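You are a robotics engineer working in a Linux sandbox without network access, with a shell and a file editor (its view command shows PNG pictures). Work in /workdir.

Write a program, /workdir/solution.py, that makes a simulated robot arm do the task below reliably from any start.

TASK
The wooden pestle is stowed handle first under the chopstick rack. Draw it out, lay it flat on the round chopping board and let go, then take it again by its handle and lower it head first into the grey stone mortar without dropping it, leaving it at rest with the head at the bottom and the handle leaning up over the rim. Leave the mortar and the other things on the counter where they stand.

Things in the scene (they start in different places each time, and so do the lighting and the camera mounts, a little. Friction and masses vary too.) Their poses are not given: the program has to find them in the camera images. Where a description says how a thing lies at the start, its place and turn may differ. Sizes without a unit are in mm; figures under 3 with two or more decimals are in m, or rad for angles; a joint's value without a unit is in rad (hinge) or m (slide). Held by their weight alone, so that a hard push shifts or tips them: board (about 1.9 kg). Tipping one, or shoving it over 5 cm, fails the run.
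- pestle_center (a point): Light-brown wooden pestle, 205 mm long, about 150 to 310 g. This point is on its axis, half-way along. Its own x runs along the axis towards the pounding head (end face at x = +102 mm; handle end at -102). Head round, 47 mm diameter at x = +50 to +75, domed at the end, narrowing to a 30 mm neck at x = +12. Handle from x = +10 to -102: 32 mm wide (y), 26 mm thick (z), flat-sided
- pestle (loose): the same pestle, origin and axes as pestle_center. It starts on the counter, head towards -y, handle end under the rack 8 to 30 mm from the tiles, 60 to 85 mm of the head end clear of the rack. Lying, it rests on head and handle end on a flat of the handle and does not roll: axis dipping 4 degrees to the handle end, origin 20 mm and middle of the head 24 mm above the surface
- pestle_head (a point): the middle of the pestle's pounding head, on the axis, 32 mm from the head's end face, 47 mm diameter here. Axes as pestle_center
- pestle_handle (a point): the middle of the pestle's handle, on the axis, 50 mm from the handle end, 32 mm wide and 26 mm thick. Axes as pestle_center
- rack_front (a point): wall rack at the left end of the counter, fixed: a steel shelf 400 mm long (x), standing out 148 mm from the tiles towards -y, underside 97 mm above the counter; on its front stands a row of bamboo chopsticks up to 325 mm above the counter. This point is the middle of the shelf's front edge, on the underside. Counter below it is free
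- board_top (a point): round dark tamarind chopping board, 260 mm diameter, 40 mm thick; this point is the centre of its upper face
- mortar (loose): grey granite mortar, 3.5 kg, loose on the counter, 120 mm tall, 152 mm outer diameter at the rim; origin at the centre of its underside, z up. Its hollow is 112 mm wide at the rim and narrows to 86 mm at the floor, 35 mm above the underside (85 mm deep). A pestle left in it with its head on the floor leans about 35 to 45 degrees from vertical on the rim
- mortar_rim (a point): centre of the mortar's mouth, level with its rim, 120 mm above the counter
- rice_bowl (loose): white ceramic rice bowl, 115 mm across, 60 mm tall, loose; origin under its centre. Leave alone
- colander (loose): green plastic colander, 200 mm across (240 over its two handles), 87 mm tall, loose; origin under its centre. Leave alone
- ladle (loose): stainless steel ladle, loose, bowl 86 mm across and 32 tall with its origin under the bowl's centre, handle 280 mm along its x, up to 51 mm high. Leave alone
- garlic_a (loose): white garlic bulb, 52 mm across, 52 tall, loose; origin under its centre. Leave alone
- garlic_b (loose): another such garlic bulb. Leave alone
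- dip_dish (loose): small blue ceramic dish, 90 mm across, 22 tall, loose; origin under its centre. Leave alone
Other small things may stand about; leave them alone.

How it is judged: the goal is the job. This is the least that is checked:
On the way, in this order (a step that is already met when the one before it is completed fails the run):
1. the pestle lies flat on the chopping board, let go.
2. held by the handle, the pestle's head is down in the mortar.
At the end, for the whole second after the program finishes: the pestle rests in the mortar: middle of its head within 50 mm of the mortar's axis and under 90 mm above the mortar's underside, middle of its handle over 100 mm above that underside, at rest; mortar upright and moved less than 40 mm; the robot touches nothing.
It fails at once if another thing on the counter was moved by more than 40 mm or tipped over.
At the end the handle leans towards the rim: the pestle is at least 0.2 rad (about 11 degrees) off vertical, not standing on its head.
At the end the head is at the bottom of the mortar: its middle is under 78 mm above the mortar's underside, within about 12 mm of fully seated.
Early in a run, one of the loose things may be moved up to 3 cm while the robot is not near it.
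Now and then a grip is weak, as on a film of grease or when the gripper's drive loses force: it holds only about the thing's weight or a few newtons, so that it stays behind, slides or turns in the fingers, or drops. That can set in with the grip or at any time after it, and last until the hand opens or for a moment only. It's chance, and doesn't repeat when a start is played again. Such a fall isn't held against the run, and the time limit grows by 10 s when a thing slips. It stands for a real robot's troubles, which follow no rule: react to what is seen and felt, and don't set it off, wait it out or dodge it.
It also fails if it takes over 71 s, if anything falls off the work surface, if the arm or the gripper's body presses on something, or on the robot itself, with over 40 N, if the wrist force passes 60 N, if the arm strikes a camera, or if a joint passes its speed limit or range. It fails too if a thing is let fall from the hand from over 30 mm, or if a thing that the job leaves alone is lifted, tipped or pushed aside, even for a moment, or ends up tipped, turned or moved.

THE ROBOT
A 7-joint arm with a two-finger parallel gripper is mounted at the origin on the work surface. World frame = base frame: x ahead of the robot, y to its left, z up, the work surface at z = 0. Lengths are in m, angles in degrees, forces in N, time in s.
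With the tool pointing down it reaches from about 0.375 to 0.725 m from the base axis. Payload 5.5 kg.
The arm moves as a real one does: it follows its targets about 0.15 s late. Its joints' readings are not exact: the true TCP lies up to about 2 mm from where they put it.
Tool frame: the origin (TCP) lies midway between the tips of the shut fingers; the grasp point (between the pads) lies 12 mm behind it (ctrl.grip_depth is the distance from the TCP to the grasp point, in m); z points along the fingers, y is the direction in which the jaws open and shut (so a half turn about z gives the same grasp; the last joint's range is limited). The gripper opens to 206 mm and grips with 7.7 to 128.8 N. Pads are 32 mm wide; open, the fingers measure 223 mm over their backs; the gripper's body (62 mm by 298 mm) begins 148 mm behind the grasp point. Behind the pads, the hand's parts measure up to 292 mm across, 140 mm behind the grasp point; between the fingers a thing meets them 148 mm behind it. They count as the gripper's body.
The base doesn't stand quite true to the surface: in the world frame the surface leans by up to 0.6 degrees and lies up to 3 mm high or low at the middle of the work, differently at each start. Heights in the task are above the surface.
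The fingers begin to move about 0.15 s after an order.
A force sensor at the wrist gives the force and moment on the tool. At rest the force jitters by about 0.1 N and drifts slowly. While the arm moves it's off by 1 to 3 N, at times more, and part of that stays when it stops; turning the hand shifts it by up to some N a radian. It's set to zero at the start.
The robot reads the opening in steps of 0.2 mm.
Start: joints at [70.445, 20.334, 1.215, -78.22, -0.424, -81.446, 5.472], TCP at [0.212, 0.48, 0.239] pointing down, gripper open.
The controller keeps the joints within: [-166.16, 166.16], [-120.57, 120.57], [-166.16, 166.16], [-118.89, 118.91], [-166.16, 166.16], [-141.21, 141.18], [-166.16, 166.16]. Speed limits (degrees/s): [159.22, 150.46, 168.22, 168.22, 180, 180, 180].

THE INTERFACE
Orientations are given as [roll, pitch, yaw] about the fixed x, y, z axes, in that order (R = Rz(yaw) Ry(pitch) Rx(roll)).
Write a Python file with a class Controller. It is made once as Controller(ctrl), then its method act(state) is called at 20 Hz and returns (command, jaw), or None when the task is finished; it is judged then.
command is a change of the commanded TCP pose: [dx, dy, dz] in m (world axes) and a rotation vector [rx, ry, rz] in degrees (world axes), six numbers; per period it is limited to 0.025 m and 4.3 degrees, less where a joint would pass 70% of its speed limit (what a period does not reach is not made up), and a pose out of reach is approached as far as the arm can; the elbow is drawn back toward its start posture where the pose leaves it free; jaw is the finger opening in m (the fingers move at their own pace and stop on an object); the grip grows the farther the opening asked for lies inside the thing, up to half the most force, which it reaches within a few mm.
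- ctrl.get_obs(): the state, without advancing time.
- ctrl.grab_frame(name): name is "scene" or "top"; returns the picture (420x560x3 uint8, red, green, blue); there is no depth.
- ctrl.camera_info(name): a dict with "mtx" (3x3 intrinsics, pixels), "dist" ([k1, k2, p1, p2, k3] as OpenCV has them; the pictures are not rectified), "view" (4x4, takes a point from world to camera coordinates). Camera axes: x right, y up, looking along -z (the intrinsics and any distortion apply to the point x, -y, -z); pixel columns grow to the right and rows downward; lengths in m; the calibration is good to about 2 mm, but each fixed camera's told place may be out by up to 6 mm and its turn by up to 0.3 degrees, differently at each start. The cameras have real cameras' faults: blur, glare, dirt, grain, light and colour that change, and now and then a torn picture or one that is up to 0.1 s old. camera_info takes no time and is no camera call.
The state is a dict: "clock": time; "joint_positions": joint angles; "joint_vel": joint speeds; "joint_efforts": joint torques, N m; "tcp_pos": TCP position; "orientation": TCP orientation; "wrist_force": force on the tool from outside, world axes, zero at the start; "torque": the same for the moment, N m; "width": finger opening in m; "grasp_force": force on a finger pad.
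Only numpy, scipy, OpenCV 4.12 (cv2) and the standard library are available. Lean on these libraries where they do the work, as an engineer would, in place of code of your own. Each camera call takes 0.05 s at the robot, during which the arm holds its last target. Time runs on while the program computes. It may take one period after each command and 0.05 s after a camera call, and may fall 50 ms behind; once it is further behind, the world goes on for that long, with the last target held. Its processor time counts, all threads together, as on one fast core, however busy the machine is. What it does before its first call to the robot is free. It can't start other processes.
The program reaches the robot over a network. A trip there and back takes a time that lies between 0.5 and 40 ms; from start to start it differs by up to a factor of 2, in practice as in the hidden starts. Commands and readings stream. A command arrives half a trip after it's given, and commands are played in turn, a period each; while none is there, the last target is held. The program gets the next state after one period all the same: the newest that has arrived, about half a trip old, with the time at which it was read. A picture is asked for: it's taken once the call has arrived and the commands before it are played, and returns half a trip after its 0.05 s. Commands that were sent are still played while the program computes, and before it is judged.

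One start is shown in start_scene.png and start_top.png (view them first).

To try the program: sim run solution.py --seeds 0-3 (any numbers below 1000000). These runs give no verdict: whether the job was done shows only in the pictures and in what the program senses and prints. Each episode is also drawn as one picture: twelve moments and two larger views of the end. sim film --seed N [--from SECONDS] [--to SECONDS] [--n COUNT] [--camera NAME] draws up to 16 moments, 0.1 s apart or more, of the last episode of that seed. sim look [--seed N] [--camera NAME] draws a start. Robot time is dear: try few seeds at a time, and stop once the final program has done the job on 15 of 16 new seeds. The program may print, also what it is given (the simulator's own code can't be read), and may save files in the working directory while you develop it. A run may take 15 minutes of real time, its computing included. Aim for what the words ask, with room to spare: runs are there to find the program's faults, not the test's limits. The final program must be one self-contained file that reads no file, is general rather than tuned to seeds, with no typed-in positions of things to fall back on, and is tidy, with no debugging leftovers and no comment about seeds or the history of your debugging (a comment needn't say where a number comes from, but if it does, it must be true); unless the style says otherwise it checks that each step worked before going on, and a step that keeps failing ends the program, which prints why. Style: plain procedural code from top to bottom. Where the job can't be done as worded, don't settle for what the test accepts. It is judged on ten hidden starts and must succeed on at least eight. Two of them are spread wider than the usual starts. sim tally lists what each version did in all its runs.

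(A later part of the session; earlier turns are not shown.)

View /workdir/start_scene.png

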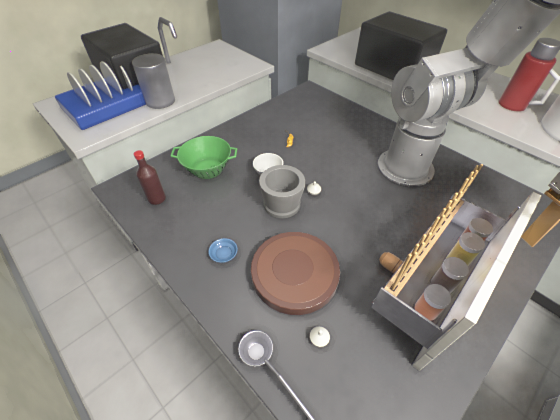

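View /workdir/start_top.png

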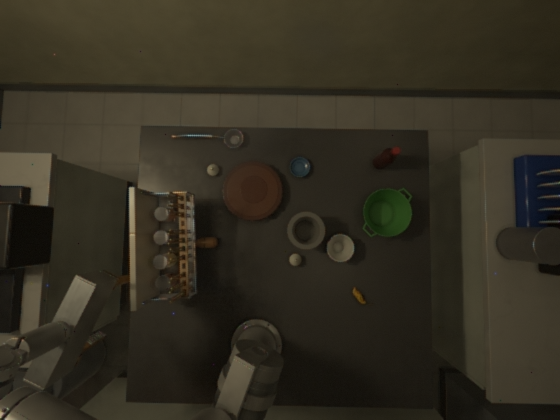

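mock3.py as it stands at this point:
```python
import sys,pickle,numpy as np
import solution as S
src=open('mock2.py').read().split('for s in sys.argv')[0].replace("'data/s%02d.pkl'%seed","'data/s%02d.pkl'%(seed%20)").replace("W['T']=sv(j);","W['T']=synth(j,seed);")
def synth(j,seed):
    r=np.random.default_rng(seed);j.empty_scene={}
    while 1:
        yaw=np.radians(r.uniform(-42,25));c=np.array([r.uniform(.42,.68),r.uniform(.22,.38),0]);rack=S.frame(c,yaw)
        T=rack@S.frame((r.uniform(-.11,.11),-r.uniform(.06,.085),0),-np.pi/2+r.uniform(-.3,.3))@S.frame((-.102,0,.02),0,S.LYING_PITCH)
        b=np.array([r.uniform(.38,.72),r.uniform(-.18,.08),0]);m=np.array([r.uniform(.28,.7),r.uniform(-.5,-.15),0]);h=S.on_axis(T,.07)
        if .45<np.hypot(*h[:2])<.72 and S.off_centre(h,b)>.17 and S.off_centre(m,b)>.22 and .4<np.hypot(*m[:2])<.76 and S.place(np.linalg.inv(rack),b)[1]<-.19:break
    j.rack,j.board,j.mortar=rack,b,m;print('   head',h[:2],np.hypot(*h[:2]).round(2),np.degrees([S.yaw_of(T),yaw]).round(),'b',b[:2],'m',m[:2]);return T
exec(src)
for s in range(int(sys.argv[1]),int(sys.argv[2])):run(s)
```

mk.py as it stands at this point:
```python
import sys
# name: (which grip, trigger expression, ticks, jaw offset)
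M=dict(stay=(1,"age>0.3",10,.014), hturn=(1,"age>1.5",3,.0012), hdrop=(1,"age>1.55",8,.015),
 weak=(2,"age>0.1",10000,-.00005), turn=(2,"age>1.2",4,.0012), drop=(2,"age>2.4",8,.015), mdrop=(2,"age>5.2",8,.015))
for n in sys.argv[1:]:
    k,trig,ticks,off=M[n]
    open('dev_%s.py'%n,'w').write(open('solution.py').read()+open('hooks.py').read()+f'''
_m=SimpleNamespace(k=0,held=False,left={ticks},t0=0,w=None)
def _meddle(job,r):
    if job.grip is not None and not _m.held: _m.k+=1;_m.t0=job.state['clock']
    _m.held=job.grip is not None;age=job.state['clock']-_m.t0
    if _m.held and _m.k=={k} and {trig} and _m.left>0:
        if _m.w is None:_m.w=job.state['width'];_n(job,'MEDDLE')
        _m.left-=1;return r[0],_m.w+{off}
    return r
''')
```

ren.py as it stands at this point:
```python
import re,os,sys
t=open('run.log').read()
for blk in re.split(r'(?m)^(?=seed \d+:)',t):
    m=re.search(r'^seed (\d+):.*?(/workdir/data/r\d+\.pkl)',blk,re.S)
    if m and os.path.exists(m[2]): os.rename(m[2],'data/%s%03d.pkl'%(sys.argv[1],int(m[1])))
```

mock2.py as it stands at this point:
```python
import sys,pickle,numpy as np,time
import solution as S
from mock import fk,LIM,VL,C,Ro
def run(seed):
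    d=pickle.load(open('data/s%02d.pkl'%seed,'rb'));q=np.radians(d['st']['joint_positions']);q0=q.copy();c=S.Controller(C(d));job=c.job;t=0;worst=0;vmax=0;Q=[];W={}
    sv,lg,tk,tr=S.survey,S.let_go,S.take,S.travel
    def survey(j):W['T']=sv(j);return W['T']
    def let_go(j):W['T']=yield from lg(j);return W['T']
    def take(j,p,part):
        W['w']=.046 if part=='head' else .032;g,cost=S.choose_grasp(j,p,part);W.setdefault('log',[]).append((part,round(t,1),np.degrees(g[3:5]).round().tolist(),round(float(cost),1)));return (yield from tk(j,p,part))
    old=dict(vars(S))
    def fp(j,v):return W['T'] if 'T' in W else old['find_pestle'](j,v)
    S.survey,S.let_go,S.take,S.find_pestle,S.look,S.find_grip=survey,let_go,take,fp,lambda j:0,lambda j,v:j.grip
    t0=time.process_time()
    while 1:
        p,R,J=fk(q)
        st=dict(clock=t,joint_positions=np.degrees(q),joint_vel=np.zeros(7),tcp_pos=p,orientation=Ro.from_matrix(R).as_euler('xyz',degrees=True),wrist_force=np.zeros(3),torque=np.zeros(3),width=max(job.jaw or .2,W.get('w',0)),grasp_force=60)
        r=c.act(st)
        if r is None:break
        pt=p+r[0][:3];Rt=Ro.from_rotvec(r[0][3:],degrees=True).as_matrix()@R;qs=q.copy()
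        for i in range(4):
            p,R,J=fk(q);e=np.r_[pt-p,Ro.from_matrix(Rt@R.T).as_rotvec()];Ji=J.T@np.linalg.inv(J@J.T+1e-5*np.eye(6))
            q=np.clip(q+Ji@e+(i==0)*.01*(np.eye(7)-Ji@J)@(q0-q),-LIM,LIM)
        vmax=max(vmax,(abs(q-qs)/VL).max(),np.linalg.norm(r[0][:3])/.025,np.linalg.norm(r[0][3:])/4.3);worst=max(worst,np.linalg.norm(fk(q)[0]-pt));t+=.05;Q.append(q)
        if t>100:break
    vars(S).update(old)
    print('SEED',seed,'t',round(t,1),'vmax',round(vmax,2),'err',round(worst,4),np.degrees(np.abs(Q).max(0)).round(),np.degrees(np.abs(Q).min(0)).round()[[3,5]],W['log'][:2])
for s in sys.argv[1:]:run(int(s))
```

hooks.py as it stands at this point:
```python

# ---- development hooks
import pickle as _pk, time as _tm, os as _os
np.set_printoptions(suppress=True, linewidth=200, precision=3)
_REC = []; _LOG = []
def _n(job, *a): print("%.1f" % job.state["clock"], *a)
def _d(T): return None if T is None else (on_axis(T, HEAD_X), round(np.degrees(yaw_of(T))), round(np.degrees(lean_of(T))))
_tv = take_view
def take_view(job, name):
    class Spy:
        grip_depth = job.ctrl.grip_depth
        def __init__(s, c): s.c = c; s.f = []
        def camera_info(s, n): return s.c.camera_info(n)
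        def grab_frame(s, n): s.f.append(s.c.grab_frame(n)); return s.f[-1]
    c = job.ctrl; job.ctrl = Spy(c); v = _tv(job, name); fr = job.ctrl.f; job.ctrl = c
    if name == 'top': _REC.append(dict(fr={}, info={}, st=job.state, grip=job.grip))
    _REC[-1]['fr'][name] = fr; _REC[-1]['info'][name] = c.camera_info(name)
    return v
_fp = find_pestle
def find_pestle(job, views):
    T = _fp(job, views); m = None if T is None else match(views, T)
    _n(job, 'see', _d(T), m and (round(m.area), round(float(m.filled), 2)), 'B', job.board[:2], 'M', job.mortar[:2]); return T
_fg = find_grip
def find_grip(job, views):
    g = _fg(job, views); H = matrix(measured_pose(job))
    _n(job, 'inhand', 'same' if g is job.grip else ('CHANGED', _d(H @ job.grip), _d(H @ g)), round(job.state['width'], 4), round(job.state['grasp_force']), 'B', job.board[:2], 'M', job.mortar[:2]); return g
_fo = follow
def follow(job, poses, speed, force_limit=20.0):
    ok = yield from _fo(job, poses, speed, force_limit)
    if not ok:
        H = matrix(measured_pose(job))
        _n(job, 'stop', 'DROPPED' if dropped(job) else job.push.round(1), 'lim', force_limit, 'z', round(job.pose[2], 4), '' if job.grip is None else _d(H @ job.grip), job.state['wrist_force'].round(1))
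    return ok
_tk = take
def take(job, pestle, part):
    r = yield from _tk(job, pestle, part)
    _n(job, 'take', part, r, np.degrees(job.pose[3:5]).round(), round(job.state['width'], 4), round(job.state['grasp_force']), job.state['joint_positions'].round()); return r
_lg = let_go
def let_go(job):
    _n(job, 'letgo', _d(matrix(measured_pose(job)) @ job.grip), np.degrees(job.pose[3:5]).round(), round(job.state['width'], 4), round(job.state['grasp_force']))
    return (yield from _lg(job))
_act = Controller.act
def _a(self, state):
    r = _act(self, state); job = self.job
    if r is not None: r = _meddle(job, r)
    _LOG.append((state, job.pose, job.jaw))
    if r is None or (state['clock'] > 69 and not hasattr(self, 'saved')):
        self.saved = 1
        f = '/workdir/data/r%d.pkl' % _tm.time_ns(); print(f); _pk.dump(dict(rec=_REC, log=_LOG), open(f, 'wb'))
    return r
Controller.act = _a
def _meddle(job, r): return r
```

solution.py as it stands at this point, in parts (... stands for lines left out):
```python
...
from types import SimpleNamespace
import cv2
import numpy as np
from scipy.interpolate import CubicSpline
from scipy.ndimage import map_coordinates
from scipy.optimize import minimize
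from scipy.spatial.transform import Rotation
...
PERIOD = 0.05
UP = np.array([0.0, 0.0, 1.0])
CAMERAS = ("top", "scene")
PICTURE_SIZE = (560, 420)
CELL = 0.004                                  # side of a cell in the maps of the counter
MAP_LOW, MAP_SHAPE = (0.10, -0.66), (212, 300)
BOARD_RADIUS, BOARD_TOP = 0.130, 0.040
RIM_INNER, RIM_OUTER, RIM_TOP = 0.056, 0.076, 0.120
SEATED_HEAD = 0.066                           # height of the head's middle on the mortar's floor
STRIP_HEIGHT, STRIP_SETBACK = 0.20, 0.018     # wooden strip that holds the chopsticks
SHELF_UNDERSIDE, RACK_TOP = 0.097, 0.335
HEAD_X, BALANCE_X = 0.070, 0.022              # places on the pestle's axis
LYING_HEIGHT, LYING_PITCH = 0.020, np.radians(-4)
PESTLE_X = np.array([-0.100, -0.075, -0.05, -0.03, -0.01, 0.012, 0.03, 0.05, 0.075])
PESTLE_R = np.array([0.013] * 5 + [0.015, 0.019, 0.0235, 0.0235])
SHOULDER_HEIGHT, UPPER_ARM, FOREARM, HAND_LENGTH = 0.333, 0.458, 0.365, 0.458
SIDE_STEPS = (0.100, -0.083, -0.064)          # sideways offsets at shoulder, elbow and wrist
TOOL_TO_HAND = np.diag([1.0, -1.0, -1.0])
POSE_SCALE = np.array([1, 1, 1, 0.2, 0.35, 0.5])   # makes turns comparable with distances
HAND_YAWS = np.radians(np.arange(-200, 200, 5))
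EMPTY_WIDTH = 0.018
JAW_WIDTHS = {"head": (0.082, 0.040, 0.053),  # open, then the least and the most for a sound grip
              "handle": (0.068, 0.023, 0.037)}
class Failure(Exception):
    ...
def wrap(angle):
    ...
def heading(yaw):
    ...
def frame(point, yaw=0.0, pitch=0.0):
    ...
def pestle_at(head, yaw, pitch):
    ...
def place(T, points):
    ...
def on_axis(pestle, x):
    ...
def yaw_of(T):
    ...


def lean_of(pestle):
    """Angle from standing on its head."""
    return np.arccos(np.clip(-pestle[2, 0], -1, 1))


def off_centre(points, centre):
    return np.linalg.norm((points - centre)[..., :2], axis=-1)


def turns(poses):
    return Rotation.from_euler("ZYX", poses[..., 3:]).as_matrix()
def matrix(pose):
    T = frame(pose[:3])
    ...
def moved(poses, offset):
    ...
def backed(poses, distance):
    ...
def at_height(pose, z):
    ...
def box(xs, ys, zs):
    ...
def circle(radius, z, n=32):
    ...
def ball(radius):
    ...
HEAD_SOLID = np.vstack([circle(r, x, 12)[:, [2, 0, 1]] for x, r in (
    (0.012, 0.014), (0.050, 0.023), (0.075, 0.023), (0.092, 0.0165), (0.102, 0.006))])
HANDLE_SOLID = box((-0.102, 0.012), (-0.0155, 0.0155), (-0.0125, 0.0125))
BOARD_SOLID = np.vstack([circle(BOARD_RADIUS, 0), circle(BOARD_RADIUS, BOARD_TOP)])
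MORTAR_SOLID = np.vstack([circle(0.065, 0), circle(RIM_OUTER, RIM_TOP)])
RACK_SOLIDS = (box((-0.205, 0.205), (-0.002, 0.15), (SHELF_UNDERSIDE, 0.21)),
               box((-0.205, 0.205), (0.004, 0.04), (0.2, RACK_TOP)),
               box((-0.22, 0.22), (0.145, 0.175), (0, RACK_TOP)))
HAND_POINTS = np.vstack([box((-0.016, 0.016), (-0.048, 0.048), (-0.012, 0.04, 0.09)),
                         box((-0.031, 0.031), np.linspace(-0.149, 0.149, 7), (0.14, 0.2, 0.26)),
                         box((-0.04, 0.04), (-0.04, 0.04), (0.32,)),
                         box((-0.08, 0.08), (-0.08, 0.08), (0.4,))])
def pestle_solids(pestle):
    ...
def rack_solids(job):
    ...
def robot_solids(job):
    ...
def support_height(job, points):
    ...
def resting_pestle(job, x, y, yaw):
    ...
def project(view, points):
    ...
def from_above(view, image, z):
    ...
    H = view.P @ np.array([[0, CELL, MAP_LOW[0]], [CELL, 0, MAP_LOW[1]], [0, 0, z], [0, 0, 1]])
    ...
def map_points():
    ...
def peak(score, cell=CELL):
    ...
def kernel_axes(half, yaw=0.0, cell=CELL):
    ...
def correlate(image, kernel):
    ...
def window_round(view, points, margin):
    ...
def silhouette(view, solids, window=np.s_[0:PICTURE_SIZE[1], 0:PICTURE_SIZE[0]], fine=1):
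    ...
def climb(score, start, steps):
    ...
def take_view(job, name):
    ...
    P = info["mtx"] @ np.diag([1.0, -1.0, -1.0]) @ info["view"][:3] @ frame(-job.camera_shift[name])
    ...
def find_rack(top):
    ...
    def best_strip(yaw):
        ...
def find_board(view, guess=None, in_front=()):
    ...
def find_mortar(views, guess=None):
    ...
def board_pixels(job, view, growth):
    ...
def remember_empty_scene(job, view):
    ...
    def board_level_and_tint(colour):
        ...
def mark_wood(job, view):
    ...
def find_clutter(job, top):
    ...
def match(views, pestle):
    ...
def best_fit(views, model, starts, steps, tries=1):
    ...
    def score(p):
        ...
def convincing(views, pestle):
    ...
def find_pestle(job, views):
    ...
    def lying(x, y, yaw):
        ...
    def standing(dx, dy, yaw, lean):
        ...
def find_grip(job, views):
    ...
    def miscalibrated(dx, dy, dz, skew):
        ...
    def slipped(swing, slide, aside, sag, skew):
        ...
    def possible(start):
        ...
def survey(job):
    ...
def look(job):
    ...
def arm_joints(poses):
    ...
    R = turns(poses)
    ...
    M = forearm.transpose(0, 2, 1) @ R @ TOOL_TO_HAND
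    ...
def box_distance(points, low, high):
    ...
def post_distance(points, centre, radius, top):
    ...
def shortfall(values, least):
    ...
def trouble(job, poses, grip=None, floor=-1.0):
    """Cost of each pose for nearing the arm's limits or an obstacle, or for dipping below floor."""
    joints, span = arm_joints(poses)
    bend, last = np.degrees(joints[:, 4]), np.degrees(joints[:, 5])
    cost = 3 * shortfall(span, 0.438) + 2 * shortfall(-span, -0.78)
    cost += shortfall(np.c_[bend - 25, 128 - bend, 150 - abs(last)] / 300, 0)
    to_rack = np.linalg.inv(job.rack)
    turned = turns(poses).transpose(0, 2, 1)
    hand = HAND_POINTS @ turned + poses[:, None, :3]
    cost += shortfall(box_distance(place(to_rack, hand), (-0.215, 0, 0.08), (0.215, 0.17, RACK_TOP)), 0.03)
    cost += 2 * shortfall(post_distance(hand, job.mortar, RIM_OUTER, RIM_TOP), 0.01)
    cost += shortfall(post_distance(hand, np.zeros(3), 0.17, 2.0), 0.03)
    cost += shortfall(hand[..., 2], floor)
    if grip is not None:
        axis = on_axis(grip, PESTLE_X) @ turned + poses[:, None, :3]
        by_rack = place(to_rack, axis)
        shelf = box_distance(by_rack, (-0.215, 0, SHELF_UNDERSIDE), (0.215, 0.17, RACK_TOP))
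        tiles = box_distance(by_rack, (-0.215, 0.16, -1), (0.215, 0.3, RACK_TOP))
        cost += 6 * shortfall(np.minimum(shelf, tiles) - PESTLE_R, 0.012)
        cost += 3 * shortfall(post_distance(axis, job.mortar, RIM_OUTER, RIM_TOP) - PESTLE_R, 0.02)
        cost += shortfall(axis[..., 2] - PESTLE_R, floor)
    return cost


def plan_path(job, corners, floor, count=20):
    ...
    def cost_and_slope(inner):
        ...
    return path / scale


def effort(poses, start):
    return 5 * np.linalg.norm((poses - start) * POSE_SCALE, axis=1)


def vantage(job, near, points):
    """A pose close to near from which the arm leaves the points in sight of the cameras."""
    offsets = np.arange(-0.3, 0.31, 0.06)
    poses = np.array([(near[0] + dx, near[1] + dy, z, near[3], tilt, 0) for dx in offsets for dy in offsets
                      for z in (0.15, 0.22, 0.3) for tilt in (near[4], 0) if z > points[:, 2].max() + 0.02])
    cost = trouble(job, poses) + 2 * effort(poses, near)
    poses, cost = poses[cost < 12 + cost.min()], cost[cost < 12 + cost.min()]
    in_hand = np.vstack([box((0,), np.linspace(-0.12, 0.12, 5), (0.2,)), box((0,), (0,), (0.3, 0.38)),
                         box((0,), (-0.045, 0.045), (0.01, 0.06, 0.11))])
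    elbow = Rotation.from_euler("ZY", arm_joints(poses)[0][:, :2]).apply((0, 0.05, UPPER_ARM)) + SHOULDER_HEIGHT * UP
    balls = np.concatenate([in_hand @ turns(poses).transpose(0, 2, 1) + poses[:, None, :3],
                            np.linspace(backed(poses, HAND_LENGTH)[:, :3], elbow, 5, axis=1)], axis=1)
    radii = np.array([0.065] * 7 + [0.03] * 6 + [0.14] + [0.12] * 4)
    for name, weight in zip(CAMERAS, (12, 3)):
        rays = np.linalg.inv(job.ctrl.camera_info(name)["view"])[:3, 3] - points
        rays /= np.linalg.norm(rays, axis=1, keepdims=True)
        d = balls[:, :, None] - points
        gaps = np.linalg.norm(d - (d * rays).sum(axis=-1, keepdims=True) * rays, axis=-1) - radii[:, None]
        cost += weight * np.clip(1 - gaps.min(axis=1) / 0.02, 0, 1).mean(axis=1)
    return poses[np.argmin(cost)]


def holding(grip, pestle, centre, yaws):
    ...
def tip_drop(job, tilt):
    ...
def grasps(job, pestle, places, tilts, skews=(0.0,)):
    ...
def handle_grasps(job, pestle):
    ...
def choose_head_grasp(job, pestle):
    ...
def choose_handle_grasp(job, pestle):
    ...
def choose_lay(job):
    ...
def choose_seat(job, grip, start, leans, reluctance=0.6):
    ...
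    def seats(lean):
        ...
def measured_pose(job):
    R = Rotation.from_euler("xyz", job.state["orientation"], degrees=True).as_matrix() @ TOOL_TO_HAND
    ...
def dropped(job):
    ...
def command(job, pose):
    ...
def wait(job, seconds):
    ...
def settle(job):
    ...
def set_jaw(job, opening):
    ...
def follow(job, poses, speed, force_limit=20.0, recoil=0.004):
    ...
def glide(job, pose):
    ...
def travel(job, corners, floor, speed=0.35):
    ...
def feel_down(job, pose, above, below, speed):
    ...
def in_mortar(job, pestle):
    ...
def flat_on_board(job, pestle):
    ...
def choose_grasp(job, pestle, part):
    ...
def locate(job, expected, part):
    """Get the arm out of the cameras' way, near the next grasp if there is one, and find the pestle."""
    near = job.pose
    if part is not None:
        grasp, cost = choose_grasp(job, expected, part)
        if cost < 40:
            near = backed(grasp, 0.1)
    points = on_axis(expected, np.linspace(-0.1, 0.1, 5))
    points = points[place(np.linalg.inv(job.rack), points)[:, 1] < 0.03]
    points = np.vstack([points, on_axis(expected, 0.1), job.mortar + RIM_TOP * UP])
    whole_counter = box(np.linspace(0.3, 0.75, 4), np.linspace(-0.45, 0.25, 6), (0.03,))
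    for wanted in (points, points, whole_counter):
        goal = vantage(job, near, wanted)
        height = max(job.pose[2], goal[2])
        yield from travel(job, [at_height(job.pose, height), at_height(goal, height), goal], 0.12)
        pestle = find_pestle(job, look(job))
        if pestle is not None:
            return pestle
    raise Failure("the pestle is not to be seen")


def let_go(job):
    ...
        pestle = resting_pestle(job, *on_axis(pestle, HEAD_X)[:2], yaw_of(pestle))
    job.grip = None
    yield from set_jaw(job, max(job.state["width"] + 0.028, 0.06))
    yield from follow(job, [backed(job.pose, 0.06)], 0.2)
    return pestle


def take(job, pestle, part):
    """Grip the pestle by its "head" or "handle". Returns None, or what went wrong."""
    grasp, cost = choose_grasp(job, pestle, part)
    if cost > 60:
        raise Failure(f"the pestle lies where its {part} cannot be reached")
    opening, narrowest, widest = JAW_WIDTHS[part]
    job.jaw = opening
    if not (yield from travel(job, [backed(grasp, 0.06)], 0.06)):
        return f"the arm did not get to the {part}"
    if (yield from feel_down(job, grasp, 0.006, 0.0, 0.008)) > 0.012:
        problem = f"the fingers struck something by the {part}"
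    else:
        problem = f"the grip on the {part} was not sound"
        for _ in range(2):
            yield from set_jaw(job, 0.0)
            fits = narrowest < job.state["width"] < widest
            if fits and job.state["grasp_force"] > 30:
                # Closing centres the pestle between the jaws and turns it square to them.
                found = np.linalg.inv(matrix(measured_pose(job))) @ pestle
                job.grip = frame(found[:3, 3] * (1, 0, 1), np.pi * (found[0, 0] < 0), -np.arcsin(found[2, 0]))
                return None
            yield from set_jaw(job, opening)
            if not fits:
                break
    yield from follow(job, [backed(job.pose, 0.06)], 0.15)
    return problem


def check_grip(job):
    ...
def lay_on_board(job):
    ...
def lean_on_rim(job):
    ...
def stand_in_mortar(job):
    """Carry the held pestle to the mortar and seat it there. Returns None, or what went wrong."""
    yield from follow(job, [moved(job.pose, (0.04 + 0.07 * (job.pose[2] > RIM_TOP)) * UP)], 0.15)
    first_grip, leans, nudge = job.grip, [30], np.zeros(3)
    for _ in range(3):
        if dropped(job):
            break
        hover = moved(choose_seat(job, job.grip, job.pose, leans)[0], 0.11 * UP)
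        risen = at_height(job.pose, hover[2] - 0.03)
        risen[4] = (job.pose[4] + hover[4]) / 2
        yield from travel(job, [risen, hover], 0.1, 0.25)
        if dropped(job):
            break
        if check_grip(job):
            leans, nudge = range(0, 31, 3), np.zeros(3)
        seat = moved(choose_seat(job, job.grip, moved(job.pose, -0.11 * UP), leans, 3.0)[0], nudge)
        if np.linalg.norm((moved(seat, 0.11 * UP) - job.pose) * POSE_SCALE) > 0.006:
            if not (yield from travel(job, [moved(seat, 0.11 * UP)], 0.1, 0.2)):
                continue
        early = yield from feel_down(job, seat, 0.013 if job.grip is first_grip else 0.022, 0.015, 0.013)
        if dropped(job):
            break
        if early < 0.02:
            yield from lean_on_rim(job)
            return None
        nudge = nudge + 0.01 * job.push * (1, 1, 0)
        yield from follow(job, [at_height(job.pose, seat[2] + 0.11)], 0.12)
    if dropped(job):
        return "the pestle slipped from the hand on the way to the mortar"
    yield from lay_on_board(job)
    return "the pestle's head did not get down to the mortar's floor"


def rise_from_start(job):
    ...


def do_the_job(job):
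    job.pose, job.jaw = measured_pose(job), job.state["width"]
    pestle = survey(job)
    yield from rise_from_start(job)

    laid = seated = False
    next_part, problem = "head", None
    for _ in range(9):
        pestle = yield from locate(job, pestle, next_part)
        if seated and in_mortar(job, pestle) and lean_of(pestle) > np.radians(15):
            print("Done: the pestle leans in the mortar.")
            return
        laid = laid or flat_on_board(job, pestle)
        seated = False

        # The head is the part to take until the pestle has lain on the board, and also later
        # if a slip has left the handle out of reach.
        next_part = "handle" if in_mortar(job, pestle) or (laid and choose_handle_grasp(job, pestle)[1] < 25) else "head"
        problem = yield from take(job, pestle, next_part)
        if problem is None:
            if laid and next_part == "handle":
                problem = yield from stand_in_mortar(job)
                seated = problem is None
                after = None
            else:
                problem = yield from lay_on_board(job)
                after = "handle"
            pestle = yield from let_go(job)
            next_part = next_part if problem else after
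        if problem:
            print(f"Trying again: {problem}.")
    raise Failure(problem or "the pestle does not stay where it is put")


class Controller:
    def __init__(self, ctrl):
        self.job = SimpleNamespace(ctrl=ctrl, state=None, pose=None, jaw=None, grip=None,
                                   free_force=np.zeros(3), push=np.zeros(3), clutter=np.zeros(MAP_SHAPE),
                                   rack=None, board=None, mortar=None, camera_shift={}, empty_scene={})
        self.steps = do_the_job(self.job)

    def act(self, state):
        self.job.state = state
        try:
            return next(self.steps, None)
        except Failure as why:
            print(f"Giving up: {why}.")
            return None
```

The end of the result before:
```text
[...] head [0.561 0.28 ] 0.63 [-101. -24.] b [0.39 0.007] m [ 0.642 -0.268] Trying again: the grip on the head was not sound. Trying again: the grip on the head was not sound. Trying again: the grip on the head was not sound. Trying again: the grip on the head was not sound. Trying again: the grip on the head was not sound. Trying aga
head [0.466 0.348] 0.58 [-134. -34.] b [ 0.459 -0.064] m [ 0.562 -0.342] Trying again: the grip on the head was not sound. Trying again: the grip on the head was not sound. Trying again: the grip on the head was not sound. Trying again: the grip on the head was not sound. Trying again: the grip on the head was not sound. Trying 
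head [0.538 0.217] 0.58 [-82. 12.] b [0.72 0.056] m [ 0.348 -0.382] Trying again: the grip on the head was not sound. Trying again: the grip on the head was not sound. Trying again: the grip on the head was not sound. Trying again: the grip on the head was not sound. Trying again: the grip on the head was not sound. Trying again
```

```bash
cd /workdir; sed -i 's/max(job.jaw or .2,/max(.2 if job.jaw is None else job.jaw,/' mock2.py
for i in 0 1 2 3; do python3 mock3.py $((100+i*25)) $((125+i*25)) > mk$i.log 2>&1 & done; wait; cat mk?.log | grep -v Done | tr '\n' ' ' | sed 's/   head/\nhead/g; s/  */ /g' > mk.log; wc -l mk.log; python3 - <<'E'
import re
for l in open('mk.log'):
    m=re.search(r' t ([\d.]+) vmax ([\d.]+) err ([\d.]+) \[(.*?)\]',l)
    if not m: print(l[:300]);continue
    q=[float(x) for x in m[4].split()]
    c=[float(x) for x in re.findall(r'\], ([\d.]+)\)',l)]
    if float(m[1])>38 or float(m[2])>.97 or float(m[3])>.0005 or 'Giving' in l or 'Trying' in l or q[6]>162 or q[5]>137 or max(c)>8: print(l[:400])
E
```

```text
100 mk.log


head [0.561 0.28 ] 0.63 [-101. -24.] b [0.39 0.007] m [ 0.642 -0.268] SEED 157 t 35.5 vmax 0.79 err 0.0023 [ 70. 49. 20. 119. 41. 100. 139.] [40. 43.] [('head', 3.4, [79.0, -28.0], 0.6), ('handle', 17.7, [100.0, 24.0], 7.7)] 

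head [0.432 0.25 ] 0.5 [-90. -8.] b [ 0.39 -0.035] m [ 0.576 -0.272] SEED 191 t 35.5 vmax 0.82 err 0.0023 [ 70. 49. 31. 119. 34. 107. 135.] [40. 42.] [('head', 3.6, [90.0, -20.0], 0.4), ('handle', 18.0, [95.0, 24.0], 7.7)]
```

```bash
cd /workdir; python3 - <<'E'
s=open('solution.py').read()
def sub(a,b,new):
    global s
    i=s.index(a);j=s.index(b,i);s=s[:i]+new+s[j:]
def rep(a,b):
    global s
    assert a in s,a
    s=s.replace(a,b)
rep("3 * shortfall(span, 0.438)","2.5 * shortfall(span, 0.445)")
rep("def off_centre",'''def top_of(pestle):
    return (on_axis(pestle, PESTLE_X)[:, 2] + PESTLE_R).max()


def off_centre''')
sub("def vantage","    cost = trouble(job, poses) + 2",'''def vantage(job, near, points, floor):
    """A pose close to near, and above floor, from which the arm leaves the points in the cameras' sight."""
    offsets = np.arange(-0.3, 0.31, 0.06)
    poses = np.array([(near[0] + dx, near[1] + dy, floor + dz, near[3], tilt, 0) for dx in offsets for dy in offsets
                      for dz in (0.03, 0.09, 0.16) for tilt in (near[4], 0)])
''')
rep('''    for wanted in (points, points, whole_counter):
        goal = vantage(job, near, wanted)
''','''    floor = max(RIM_TOP, top_of(expected) + 0.02)
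    for wanted in (points, points, whole_counter):
        goal = vantage(job, near, wanted, floor)
''')
rep("at_height(goal, height), goal], 0.12)","at_height(goal, height), goal], floor)")
rep("[backed(grasp, 0.06)], 0.06))","[backed(grasp, 0.06)], top_of(pestle) + 0.01))")
rep('''def take(job, pestle, part):
    """Grip the pestle by its "head" or "handle". Returns None, or what went wrong."""
    grasp, cost = choose_grasp(job, pestle, part)
    if cost > 60:
        raise Failure(f"the pestle lies where its {part} cannot be reached")
''','''def choose_part(job, pestle, wanted):
    """The part to grip and the grasp: the wanted part, unless a slip has left it hard to get at."""
    grasp, cost = choose_grasp(job, pestle, wanted)
    part = wanted
    if cost > 30:
        other = "head" if wanted == "handle" else "handle"
        other_grasp, other_cost = choose_grasp(job, pestle, other)
        if other_cost < cost - 10:
            part, grasp, cost = other, other_grasp, other_cost
    if cost > 60:
        raise Failure("the pestle lies where it cannot be gripped")
    return part, grasp


def take(job, pestle, part, grasp):
    """Grip the pestle by its "head" or "handle". Returns None, or what went wrong."""
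''')
sub("    laid = seated = False","class Controller",'''    # Each round looks at the pestle, which checks the round before, and does what is due next.
    laid = seated = False
    part, problem = "head", None
    for _ in range(8):
        pestle = yield from locate(job, pestle, None if seated else part)
        if seated and in_mortar(job, pestle) and lean_of(pestle) > np.radians(15):
            print("Done: the pestle leans in the mortar.")
            return
        laid, seated = laid or flat_on_board(job, pestle), False

        part, grasp = choose_part(job, pestle, "handle" if laid else "head")
        problem = yield from take(job, pestle, part, grasp)
        if problem is None:
            if laid and part == "handle":
                problem = yield from stand_in_mortar(job)
                seated = problem is None
            else:
                problem = yield from lay_on_board(job)
            pestle = yield from let_go(job)
        if problem is None:
            part = "handle"
        else:
            print(f"Trying again: {problem}.")
    raise Failure(problem or "the pestle does not stay where it is put")


''')
sub("        self.job = SimpleNamespace","        self.steps",'''        self.job = SimpleNamespace(
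            ctrl=ctrl, state=None,
            pose=None, jaw=None, grip=None,             # commanded hand pose and opening; held pestle
            free_force=np.zeros(3), push=np.zeros(3),   # wrist force clear of contact; last contact
            rack=None, board=None, mortar=None, clutter=np.zeros(MAP_SHAPE),
            camera_shift={}, empty_scene={})
''')
rep("range(0, 31, 3)","list(range(0, 31, 3))")
open('solution.py','w').write(s)
s=open('hooks.py').read()
s=s.replace("def take(job, pestle, part)","def take(job, pestle, part, grasp)").replace("_tk(job, pestle, part)","_tk(job, pestle, part, grasp)")
open('hooks.py','w').write(s)
s=open('mock2.py').read()
s=s.replace("def take(j,p,part)","def take(j,p,part,gr)").replace("tk(j,p,part)","tk(j,p,part,gr)")
open('mock2.py','w').write(s)
E
python3 mock2.py 2 11 13 | cut -c1-200; cat solution.py hooks.py > dev.py; python3 mk.py hturn; (sim run dev_hturn.py --seeds 16; sim run dev.py --seeds 17,11,20,21,22,23,24,25 ) > run.log; python3 ren.py e; cut -c1-150 run.log
```

```text
Done: the pestle leans in the mortar.
SEED 2 t 34.5 vmax 0.83 err 0.0 [ 70.  43.  47. 111.  81. 100. 136.] [60. 31.] [('head', 2.8, [49.0, -12.0], 1.6), ('handle', 16.3, [-45.0, 4.0], 5.3)]
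Done: the pestle leans in the mortar.
SEED 11 t 33.9 vmax 0.79 err 0.0 [ 72.  45.  31. 112.  85. 100. 127.] [60. 37.] [('head', 2.9, [52.0, -5.0], 6.4), ('handle', 16.0, [-15.0, 4.0], 5.1)]
Done: the pestle leans in the mortar.
SEED 13 t 34.8 vmax 0.87 err 0.0 [ 70.  59.  27. 107.  45. 114. 126.] [41. 49.] [('head', 3.6, [101.0, -20.0], 0.4), ('handle', 17.6, [95.0, 4.0], 4.6)]
seed 16: ran (57.28 s, 6.03 s of it while the program computed)
  peaks (forces smoothed over 0.04 s; joint_speed as a share of its limit): {'wrist_N': 10.33, 'joint_speed': 0.57}
  printed:
    0.0 see (array([0.503, 0.208, 0.025]), -59, 94) (551, 0.97) B [ 0.615 -0.029] M [ 0.6   -0.248]
    6.6 see (array([0.504, 0.208, 0.025]), -59, 94) (604, 0.97) B [ 0.606 -0.047] M [ 0.6   -0.248]
    12.9 take head None [121. -25.] 0.0458 64 [   3.   41.    9.  -84.   19.  -66. -120.]
    14.4 MEDDLE
    15.1 stop DROPPED lim 20.0 z 0.0844 (array([0.565, 0.041, 0.088]), -61, 94) [ 0.8  0.7 -1.7]
    15.1 letgo (array([0.565, 0.041, 0.088]), -61, 94) [120. -25.] 0.0005 0
    Trying again: the pestle slipped from the hand on the way to the board.
    18.4 see (array([0.536, 0.105, 0.025]), -60, 94) (1252, 0.96) B [ 0.606 -0.047] M [ 0.6   -0.248]
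    24.0 take head None [120. -20.] 0.0458 64 [  -4.   41.    9.  -83.   13.  -66. -122.]
    26.8 inhand same 0.0458 64 B [ 0.606 -0.047] M [ 0.6   -0.248]
    30.0 stop [ 0.1 -0.2  1. ] lim 3.0 z 0.0662 (array([ 0.642, -0.107,  0.068]), -60, 94) [ 2.2  1.6 -2.8]
    30.0 letgo (array([ 0.642, -0.107,  0.068]), -60, 94) [120. -20.] 0.0458 64
    33.5 see (array([ 0.643, -0.108,  0.065]), -59, 94) (1329, 0.96) B [ 0.606 -0.047] M [ 0.6   -0.248]
    38.4 take handle None [121.  24.] 0.0319 64 [  32.   35.  -14. -103.  -24.  -41.  -83.]
    41.9 inhand same 0.0319 64 B [ 0.606 -0.047] M [ 0.6   -0.248]
    46.2 stop [0.1 0.  1. ] lim 3.0 z 0.1791 (array([ 0.598, -0.251,  0.068]), -110, 30) [ 0.4  1.4 -3.4]
    48.1 stop [-0.4 -0.6  0.7] lim (3.0, 3.0, 10.0) z 0.1704 (array([ 0.598, -0.254,  0.073]), -110, 39) [ 0.2  1.1 -3.2]
    48.1 letgo (array([ 0.598, -0.254,  0.073]), -110, 39) [ 70. -31.] 0.0319 64
    50.9 see None None B [ 0.606 -0.047] M [ 0.6   -0.248]
    52.5 see None None B [ 0.606 -0.047] M [ 0.6   -0.248]
    55.0 see (array([ 0.589, -0.266,  0.066]), -113, 44) (539, 0.97) B [ 0.606 -0.047] M [ 0.6   -0.248]
    Done: the pestle leans in the mortar.
    /workdir/data/r1799226829329375676.pkl
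seed 16 drawn, picture: /workdir/pics/film_48_16.png
1 run
seed 17: ran (42.78 s, 3.34 s of it while the program computed)
  peaks (forces smoothed over 0.04 s; joint_speed as a share of its limit): {'wrist_N': 12.98, 'joint_speed': 0.59}
  printed:
    0.0 see (array([0.438, 0.271, 0.025]), -75, 94) (512, 0.98) B [0.455 0.022] M [ 0.64  -0.256]
    6.0 see (array([0.438, 0.271, 0.025]), -76, 94) (445, 0.99) B [0.455 0.006] M [ 0.64  -0.256]
    11.4 take head None [104. -28.] 0.0464 62 [   9.   33.    4. -102.   33.  -51. -114.]
    14.8 inhand same 0.0464 63 B [0.455 0.006] M [ 0.644 -0.256]
    18.2 stop [ 0.1 -0.2  1. ] lim 3.0 z 0.063 (array([ 0.478, -0.059,  0.063]), -70, 94) [-1.3 -0.7 -1. ]
    18.2 letgo (array([ 0.478, -0.059,  0.063]), -70, 94) [110. -28.] 0.0464 63
    22.2 see (array([ 0.477, -0.058,  0.065]), -74, 94) (1259, 0.88) B [0.455 0.006] M [ 0.64  -0.256]
    27.7 take handle None [106.  24.] 0.0317 64 [  44.   30.  -11. -111.  -23.  -50.  -55.]
    31.5 inhand same 0.0317 64 B [0.455 0.006] M [ 0.64  -0.256]
    35.9 stop [0.1 0.1 1. ] lim 3.0 z 0.1811 (array([ 0.639, -0.259,  0.069]), -115, 30) [-0.8 -1.1  6.3]
    38.1 stop [-0.3 -0.5  0.8] lim (3.0, 3.0, 10.0) z 0.1701 (array([ 0.638, -0.262,  0.075]), -115, 41) [-0.4  0.3 -1.2]
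    38.1 letgo (array([ 0.638, -0.262,  0.075]), -115, 41) [ 65. -29.] 0.0317 64
    40.8 see (array([ 0.631, -0.273,  0.066]), -110, 44) (562, 0.89) B [0.455 0.006] M [ 0.64  -0.252]
    Done: the pestle leans in the mortar.
    /workdir/data/r1799226929852066123.pkl
seed 11: ran (46.45 s, 4.07 s of it while the program computed)
  peaks (forces smoothed over 0.04 s; joint_speed as a share of its limit): {'wrist_N': 8.14, 'joint_speed': 0.5}
  printed:
    0.0 see (array([0.378, 0.268, 0.025]), -137, 94) (194, 0.99) B [ 0.542 -0.009] M [ 0.584 -0.388]
    4.8 see (array([0.378, 0.268, 0.025]), -136, 94) (195, 0.99) B [0.533 0.017] M [ 0.584 -0.388]
    10.0 take head None [51. -5.] 0.0471 63 [  48.   26.  -10. -112.    9.  -37.  -19.]
    13.6 inhand ('CHANGED', (array([ 0.493, -0.037,  0.105]), -125, 94), (array([ 0.492, -0.038,  0.103]), -125, 159)) 0.0471 63 B [0.533 0.017] M [ 0
    21.6 stop [-0. -0.  1.] lim 3.0 z 0.0679 (array([ 0.52 , -0.05 ,  0.067]), -101, 94) [ 0.  -2.7 -5.8]
    21.6 letgo (array([ 0.52 , -0.05 ,  0.067]), -101, 94) [ 80. -70.] 0.0471 63
    25.9 see (array([ 0.522, -0.035,  0.065]), -113, 94) (1096, 0.95) B [0.533 0.017] M [ 0.584 -0.388]
    31.3 take handle None [67. 10.] 0.0258 64 [ 16.  39.   2. -82.  -9. -66. -45.]
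    35.4 inhand same 0.0258 64 B [0.533 0.017] M [ 0.584 -0.388]
    39.9 stop [0.1 0.1 1. ] lim 3.0 z 0.1624 (array([ 0.581, -0.391,  0.068]), -130, 30) [-2.1 -1.5 -4.7]
    41.6 stop [-0.3 -0.6  0.8] lim (3.0, 3.0, 10.0) z 0.1563 (array([ 0.58 , -0.392,  0.072]), -130, 38) [-2.1 -1.4 -3.7]
    41.6 letgo (array([ 0.58 , -0.392,  0.072]), -130, 38) [ 50. -47.] 0.0258 64
    44.4 see (array([ 0.577, -0.396,  0.066]), -132, 39) (506, 0.95) B [0.533 0.017] M [ 0.584 -0.388]
    Done: the pestle leans in the mortar.
    /workdir/data/r1799226937765244169.pkl
seed 20: ran (42.41 s, 3.34 s of it while the program computed)
  peaks (forces smoothed over 0.04 s; joint_speed as a share of its limit): {'wrist_N': 8.9, 'joint_speed': 0.55}
  printed:
    0.0 see (array([0.561, 0.187, 0.025]), -100, 94) (201, 0.99) B [ 0.458 -0.121] M [ 0.552 -0.392]
    6.2 see (array([0.561, 0.186, 0.025]), -98, 94) (226, 0.97) B [ 0.456 -0.145] M [ 0.552 -0.392]
    11.9 take head None [ 82. -20.] 0.0462 64 [  6.  35.   4. -93.  23. -48. -89.]
    15.5 inhand same 0.0462 64 B [ 0.456 -0.145] M [ 0.552 -0.392]
    18.5 stop [ 0.  -0.3  1. ] lim 3.0 z 0.0674 (array([ 0.462, -0.214,  0.067]), -85, 94) [-1.9 -2.  -0.2]
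    18.5 letgo (array([ 0.462, -0.214,  0.067]), -85, 94) [ 95. -20.] 0.0462 64
    22.4 see (array([ 0.46 , -0.213,  0.065]), -90, 94) (1095, 0.96) B [ 0.456 -0.145] M [ 0.552 -0.392]
    27.4 take handle None [90. 24.] 0.0317 64 [  25.   31.  -11. -110.  -23.  -49.  -58.]
    31.0 inhand same 0.0317 64 B [ 0.456 -0.145] M [ 0.552 -0.388]
    35.6 stop [0.1 0.  1. ] lim 3.0 z 0.1774 (array([ 0.549, -0.39 ,  0.066]), -125, 30) [-0.6 -1.1 -0.2]
    37.5 stop [-0.5 -0.3  0.8] lim (3.0, 3.0, 10.0) z 0.1689 (array([ 0.548, -0.393,  0.071]), -125, 39) [ 0.  -1.2 -0.8]
    37.5 letgo (array([ 0.548, -0.393,  0.071]), -125, 39) [ 55. -31.] 0.0317 64
    40.3 see (array([ 0.542, -0.403,  0.066]), -126, 43) (432, 0.94) B [ 0.456 -0.145] M [ 0.552 -0.388]
    Done: the pestle leans in the mortar.
    /workdir/data/r1799226932943701166.pkl
seed 21: ran (41.61 s, 3.32 s of it while the program computed)
  peaks (forces smoothed over 0.04 s; joint_speed as a share of its limit): {'wrist_N': 10.05, 'joint_speed': 0.56}
  printed:
    0.0 see (array([0.543, 0.27 , 0.025]), -96, 94) (548, 0.98) B [ 0.543 -0.103] M [ 0.512 -0.412]
    5.8 see (array([0.544, 0.269, 0.025]), -93, 94) (465, 0.99) B [ 0.56  -0.128] M [ 0.512 -0.412]
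    11.4 take head None [ 87. -20.] 0.0456 64 [ 14.  36.   4. -92.  22. -47. -84.]
    15.3 inhand same 0.0456 64 B [ 0.56  -0.128] M [ 0.512 -0.412]
    18.4 stop [-0.2 -0.1  1. ] lim 3.0 z 0.068 (array([ 0.547, -0.197,  0.07 ]), -100, 94) [-0.3  0.8 -1.5]
    18.4 letgo (array([ 0.547, -0.197,  0.07 ]), -100, 94) [ 80. -20.] 0.0456 64
    22.0 see (array([ 0.55 , -0.198,  0.065]), -99, 94) (1135, 0.88) B [ 0.56  -0.128] M [ 0.512 -0.412]
    27.0 take handle None [81. 24.] 0.0319 64 [ 17.  42.  -5. -85. -21. -64. -57.]
    30.7 inhand same 0.0319 64 B [ 0.56  -0.128] M [ 0.512 -0.408]
    34.7 stop [0.1 0.1 1. ] lim 3.0 z 0.1834 (array([ 0.51 , -0.41 ,  0.071]), -125, 30) [1.1 0.3 2.6]
    36.9 stop [-0.3 -0.6  0.7] lim (3.0, 3.0, 10.0) z 0.1726 (array([ 0.509, -0.414,  0.078]), -125, 41) [ 0.6 -0.1 -0.8]
    36.9 letgo (array([ 0.509, -0.414,  0.078]), -125, 41) [ 55. -30.] 0.0319 64
    39.6 see (array([ 0.501, -0.419,  0.066]), -131, 43) (439, 0.92) B [ 0.56  -0.128] M [ 0.516 -0.408]
    Done: the pestle leans in the mortar.
    /workdir/data/r1799226936066969649.pkl
seed 22: ran (42.53 s, 3.13 s of it while the program computed)
  peaks (forces smoothed over 0.04 s; joint_speed as a share of its limit): {'wrist_N': 9.62, 'joint_speed': 0.53}
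  printed:
    0.0 see (array([0.617, 0.212, 0.025]), -66, 94) (268, 0.99) B [ 0.571 -0.142] M [ 0.356 -0.38 ]
    5.9 see (array([0.617, 0.212, 0.025]), -67, 94) (339, 0.99) B [ 0.571 -0.142] M [ 0.356 -0.38 ]
    11.1 take head None [113. -30.] 0.0462 64 [  -5.   52.   18.  -64.   15.  -75. -110.]
    14.8 inhand same 0.0462 64 B [ 0.589 -0.153] M [ 0.356 -0.38 ]
    18.8 stop [ 0.1 -0.1  1. ] lim 3.0 z 0.0672 (array([ 0.596, -0.221,  0.068]), -85, 94) [ 0.4  0.1 -2.9]
    18.8 letgo (array([ 0.596, -0.221,  0.068]), -85, 94) [ 95. -30.] 0.0462 64
    22.9 see (array([ 0.593, -0.219,  0.065]), -88, 94) (1158, 0.96) B [ 0.589 -0.153] M [ 0.36 -0.38]
    27.9 take handle None [92. 24.] 0.0319 64 [ 17.  41.  -7. -88. -23. -57. -67.]
    31.6 inhand same 0.0319 64 B [ 0.589 -0.153] M [ 0.356 -0.376]
    35.8 stop [0.  0.2 1. ] lim 3.0 z 0.1807 (array([ 0.356, -0.379,  0.069]), -100, 30) [ 0.4  0.2 -2.1]
    37.5 stop [-0.1 -0.6  0.8] lim (3.0, 3.0, 10.0) z 0.1744 (array([ 0.355, -0.382,  0.075]), -100, 37) [ 0.2  0.2 -2.7]
    37.5 letgo (array([ 0.355, -0.382,  0.075]), -100, 37) [ 80. -33.] 0.0319 64
    40.2 see (array([ 0.351, -0.397,  0.066]), -96, 44) (467, 0.99) B [ 0.589 -0.153] M [ 0.356 -0.376]
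    Done: the pestle leans in the mortar.
    /workdir/data/r1799227007670619588.pkl
seed 23: ran (41.05 s, 3.4 s of it while the program computed)
  peaks (forces smoothed over 0.04 s; joint_speed as a share of its limit): {'wrist_N': 12.93, 'joint_speed': 0.48}
  printed:
    0.0 see (array([0.43 , 0.292, 0.025]), -108, 94) (208, 0.99) B [ 0.618 -0.066] M [ 0.324 -0.332]
    4.5 see (array([0.43 , 0.292, 0.025]), -107, 94) (255, 0.99) B [ 0.629 -0.087] M [ 0.324 -0.332]
    9.7 take head None [ 73. -15.] 0.0456 64 [  34.   27.   -5. -110.   23.  -34.  -62.]
    14.3 inhand same 0.0456 64 B [ 0.629 -0.087] M [ 0.324 -0.332]
    17.2 stop [-0.2 -0.1  1. ] lim 3.0 z 0.069 (array([ 0.605, -0.153,  0.072]), -110, 94) [-0.3  0.2 -1.5]
    17.2 letgo (array([ 0.605, -0.153,  0.072]), -110, 94) [ 70. -15.] 0.0456 64
    20.3 see (array([ 0.603, -0.157,  0.065]), -110, 94) (1174, 0.96) B [ 0.629 -0.087] M [ 0.324 -0.332]
    25.4 take handle None [70. 24.] 0.0317 64 [ 13.  54.   2. -58. -21. -83. -50.]
    29.4 inhand same 0.0317 64 B [ 0.629 -0.087] M [ 0.324 -0.328]
    34.2 stop [0.1 0.1 1. ] lim 3.0 z 0.1749 (array([ 0.322, -0.331,  0.062]), -120, 30) [-1.7 -2.3  8.9]
    36.1 stop [-0.2 -0.7  0.7] lim (3.0, 3.0, 10.0) z 0.1661 (array([ 0.323, -0.333,  0.069]), -120, 39) [ 0.3 -1.1 -0.1]
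    36.1 letgo (array([ 0.323, -0.333,  0.069]), -120, 39) [ 60. -31.] 0.0317 64
    38.9 see (array([ 0.313, -0.344,  0.066]), -122, 43) (410, 0.94) B [ 0.629 -0.087] M [ 0.324 -0.328]
    Done: the pestle leans in the mortar.
    /workdir/data/r1799227006633134944.pkl
seed 24: ran (45.84 s, 3.17 s of it while the program computed)
  peaks (forces smoothed over 0.04 s; joint_speed as a share of its limit): {'wrist_N': 14.83, 'joint_speed': 0.57}
  printed:
    0.0 see (array([0.424, 0.274, 0.025]), -94, 94) (194, 1.0) B [ 0.423 -0.071] M [ 0.452 -0.336]
    5.7 see (array([0.424, 0.274, 0.025]), -95, 94) (194, 1.0) B [ 0.413 -0.098] M [ 0.456 -0.336]
    11.0 take head None [ 85. -20.] 0.0458 64 [  24.   27.   -4. -110.   33.  -39.  -90.]
    15.4 inhand same 0.0458 64 B [ 0.413 -0.098] M [ 0.456 -0.336]
    18.9 stop [0.1 0.1 1. ] lim 3.0 z 0.0628 (array([ 0.401, -0.166,  0.062]), -100, 94) [ 0.1 -0.7 -1.9]
    18.9 letgo (array([ 0.401, -0.166,  0.062]), -100, 94) [ 80. -20.] 0.0458 64
    23.0 see (array([ 0.398, -0.164,  0.065]), -102, 94) (1126, 0.91) B [ 0.413 -0.098] M [ 0.452 -0.336]
    28.3 take handle None [78. 24.] 0.0319 64 [  28.   31.   -9. -108.  -19.  -56.  -46.]
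    31.9 inhand ('CHANGED', (array([ 0.451, -0.341,  0.176]), -100, 30), (array([ 0.454, -0.324,  0.171]), -100, 24)) 0.0317 64 B [ 0.413 -0.098] M [ 
    38.4 stop [0.1 0.2 1. ] lim 3.0 z 0.1824 (array([ 0.452, -0.339,  0.067]), -100, 27) [-0.8 -1.8  5. ]
    41.1 stop [ 0.  -0.6  0.8] lim (3.0, 3.0, 10.0) z 0.1692 (array([ 0.453, -0.342,  0.074]), -100, 42) [ 0.4 -0.6 -3.1]
    41.1 letgo (array([ 0.453, -0.342,  0.074]), -100, 42) [ 80. -23.] 0.0317 64
    43.8 see (array([ 0.447, -0.353,  0.066]), -100, 43) (485, 0.93) B [ 0.413 -0.098] M [ 0.456 -0.332]
    Done: the pestle leans in the mortar.
    /workdir/data/r1799227015631461231.pkl
seed 25: ran (40.47 s, 3.24 s of it while the program computed)
  peaks (forces smoothed over 0.04 s; joint_speed as a share of its limit): {'wrist_N': 12.59, 'joint_speed': 0.57}
  printed:
    0.0 see (array([0.493, 0.3  , 0.025]), -104, 94) (340, 0.99) B [0.632 0.046] M [ 0.62  -0.212]
    5.3 see (array([0.493, 0.3  , 0.025]), -107, 94) (346, 0.99) B [0.648 0.033] M [ 0.62  -0.212]
    10.5 take head None [ 73. -28.] 0.0458 64 [  17.   31.   -0. -107.   44.  -34.  -91.]
    14.7 inhand same 0.0458 64 B [0.648 0.033] M [ 0.62  -0.212]
    18.1 stop [ 0.1 -0.2  1. ] lim 3.0 z 0.0652 (array([ 0.643, -0.036,  0.065]), -95, 94) [ 0.8 -0.2  6.6]
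    18.1 letgo (array([ 0.643, -0.036,  0.065]), -95, 94) [ 85. -28.] 0.0458 64
    21.4 see (array([ 0.64 , -0.034,  0.065]), -97, 94) (1377, 0.95) B [0.648 0.033] M [ 0.62  -0.212]
    26.4 take handle None [83. 24.] 0.0319 64 [ 24.  55.   3. -56. -22. -83. -52.]
    29.9 inhand same 0.0317 64 B [0.648 0.033] M [ 0.62  -0.212]
    34.2 stop [0.  0.2 1. ] lim 3.0 z 0.1815 (array([ 0.619, -0.215,  0.069]), -105, 30) [ 0.1  0.  -1.6]
    35.7 stop [-0.2 -0.8  0.6] lim (3.0, 3.0, 10.0) z 0.1761 (array([ 0.619, -0.218,  0.075]), -105, 36) [-0.3 -0.3 -2.6]
    35.7 letgo (array([ 0.619, -0.218,  0.075]), -105, 36) [ 75. -34.] 0.0317 64
    38.5 see (array([ 0.613, -0.228,  0.066]), -104, 43) (566, 0.95) B [0.648 0.033] M [ 0.62  -0.212]
    Done: the pestle leans in the mortar.
    /workdir/data/r1799227017371719225.pkl
seed 11 drawn, picture: /workdir/pics/film_56_11.png
seed 17 drawn, picture: /workdir/pics/film_56_17.png
seed 20 drawn, picture: /workdir/pics/film_56_20.png
seed 21 drawn, picture: /workdir/pics/film_56_21.png
seed 22 drawn, picture: /workdir/pics/film_56_22.png
seed 23 drawn, picture: /workdir/pics/film_56_23.png
seed 24 drawn, picture: /workdir/pics/film_56_24.png
seed 25 drawn, picture: /workdir/pics/film_56_25.png
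8 run
```

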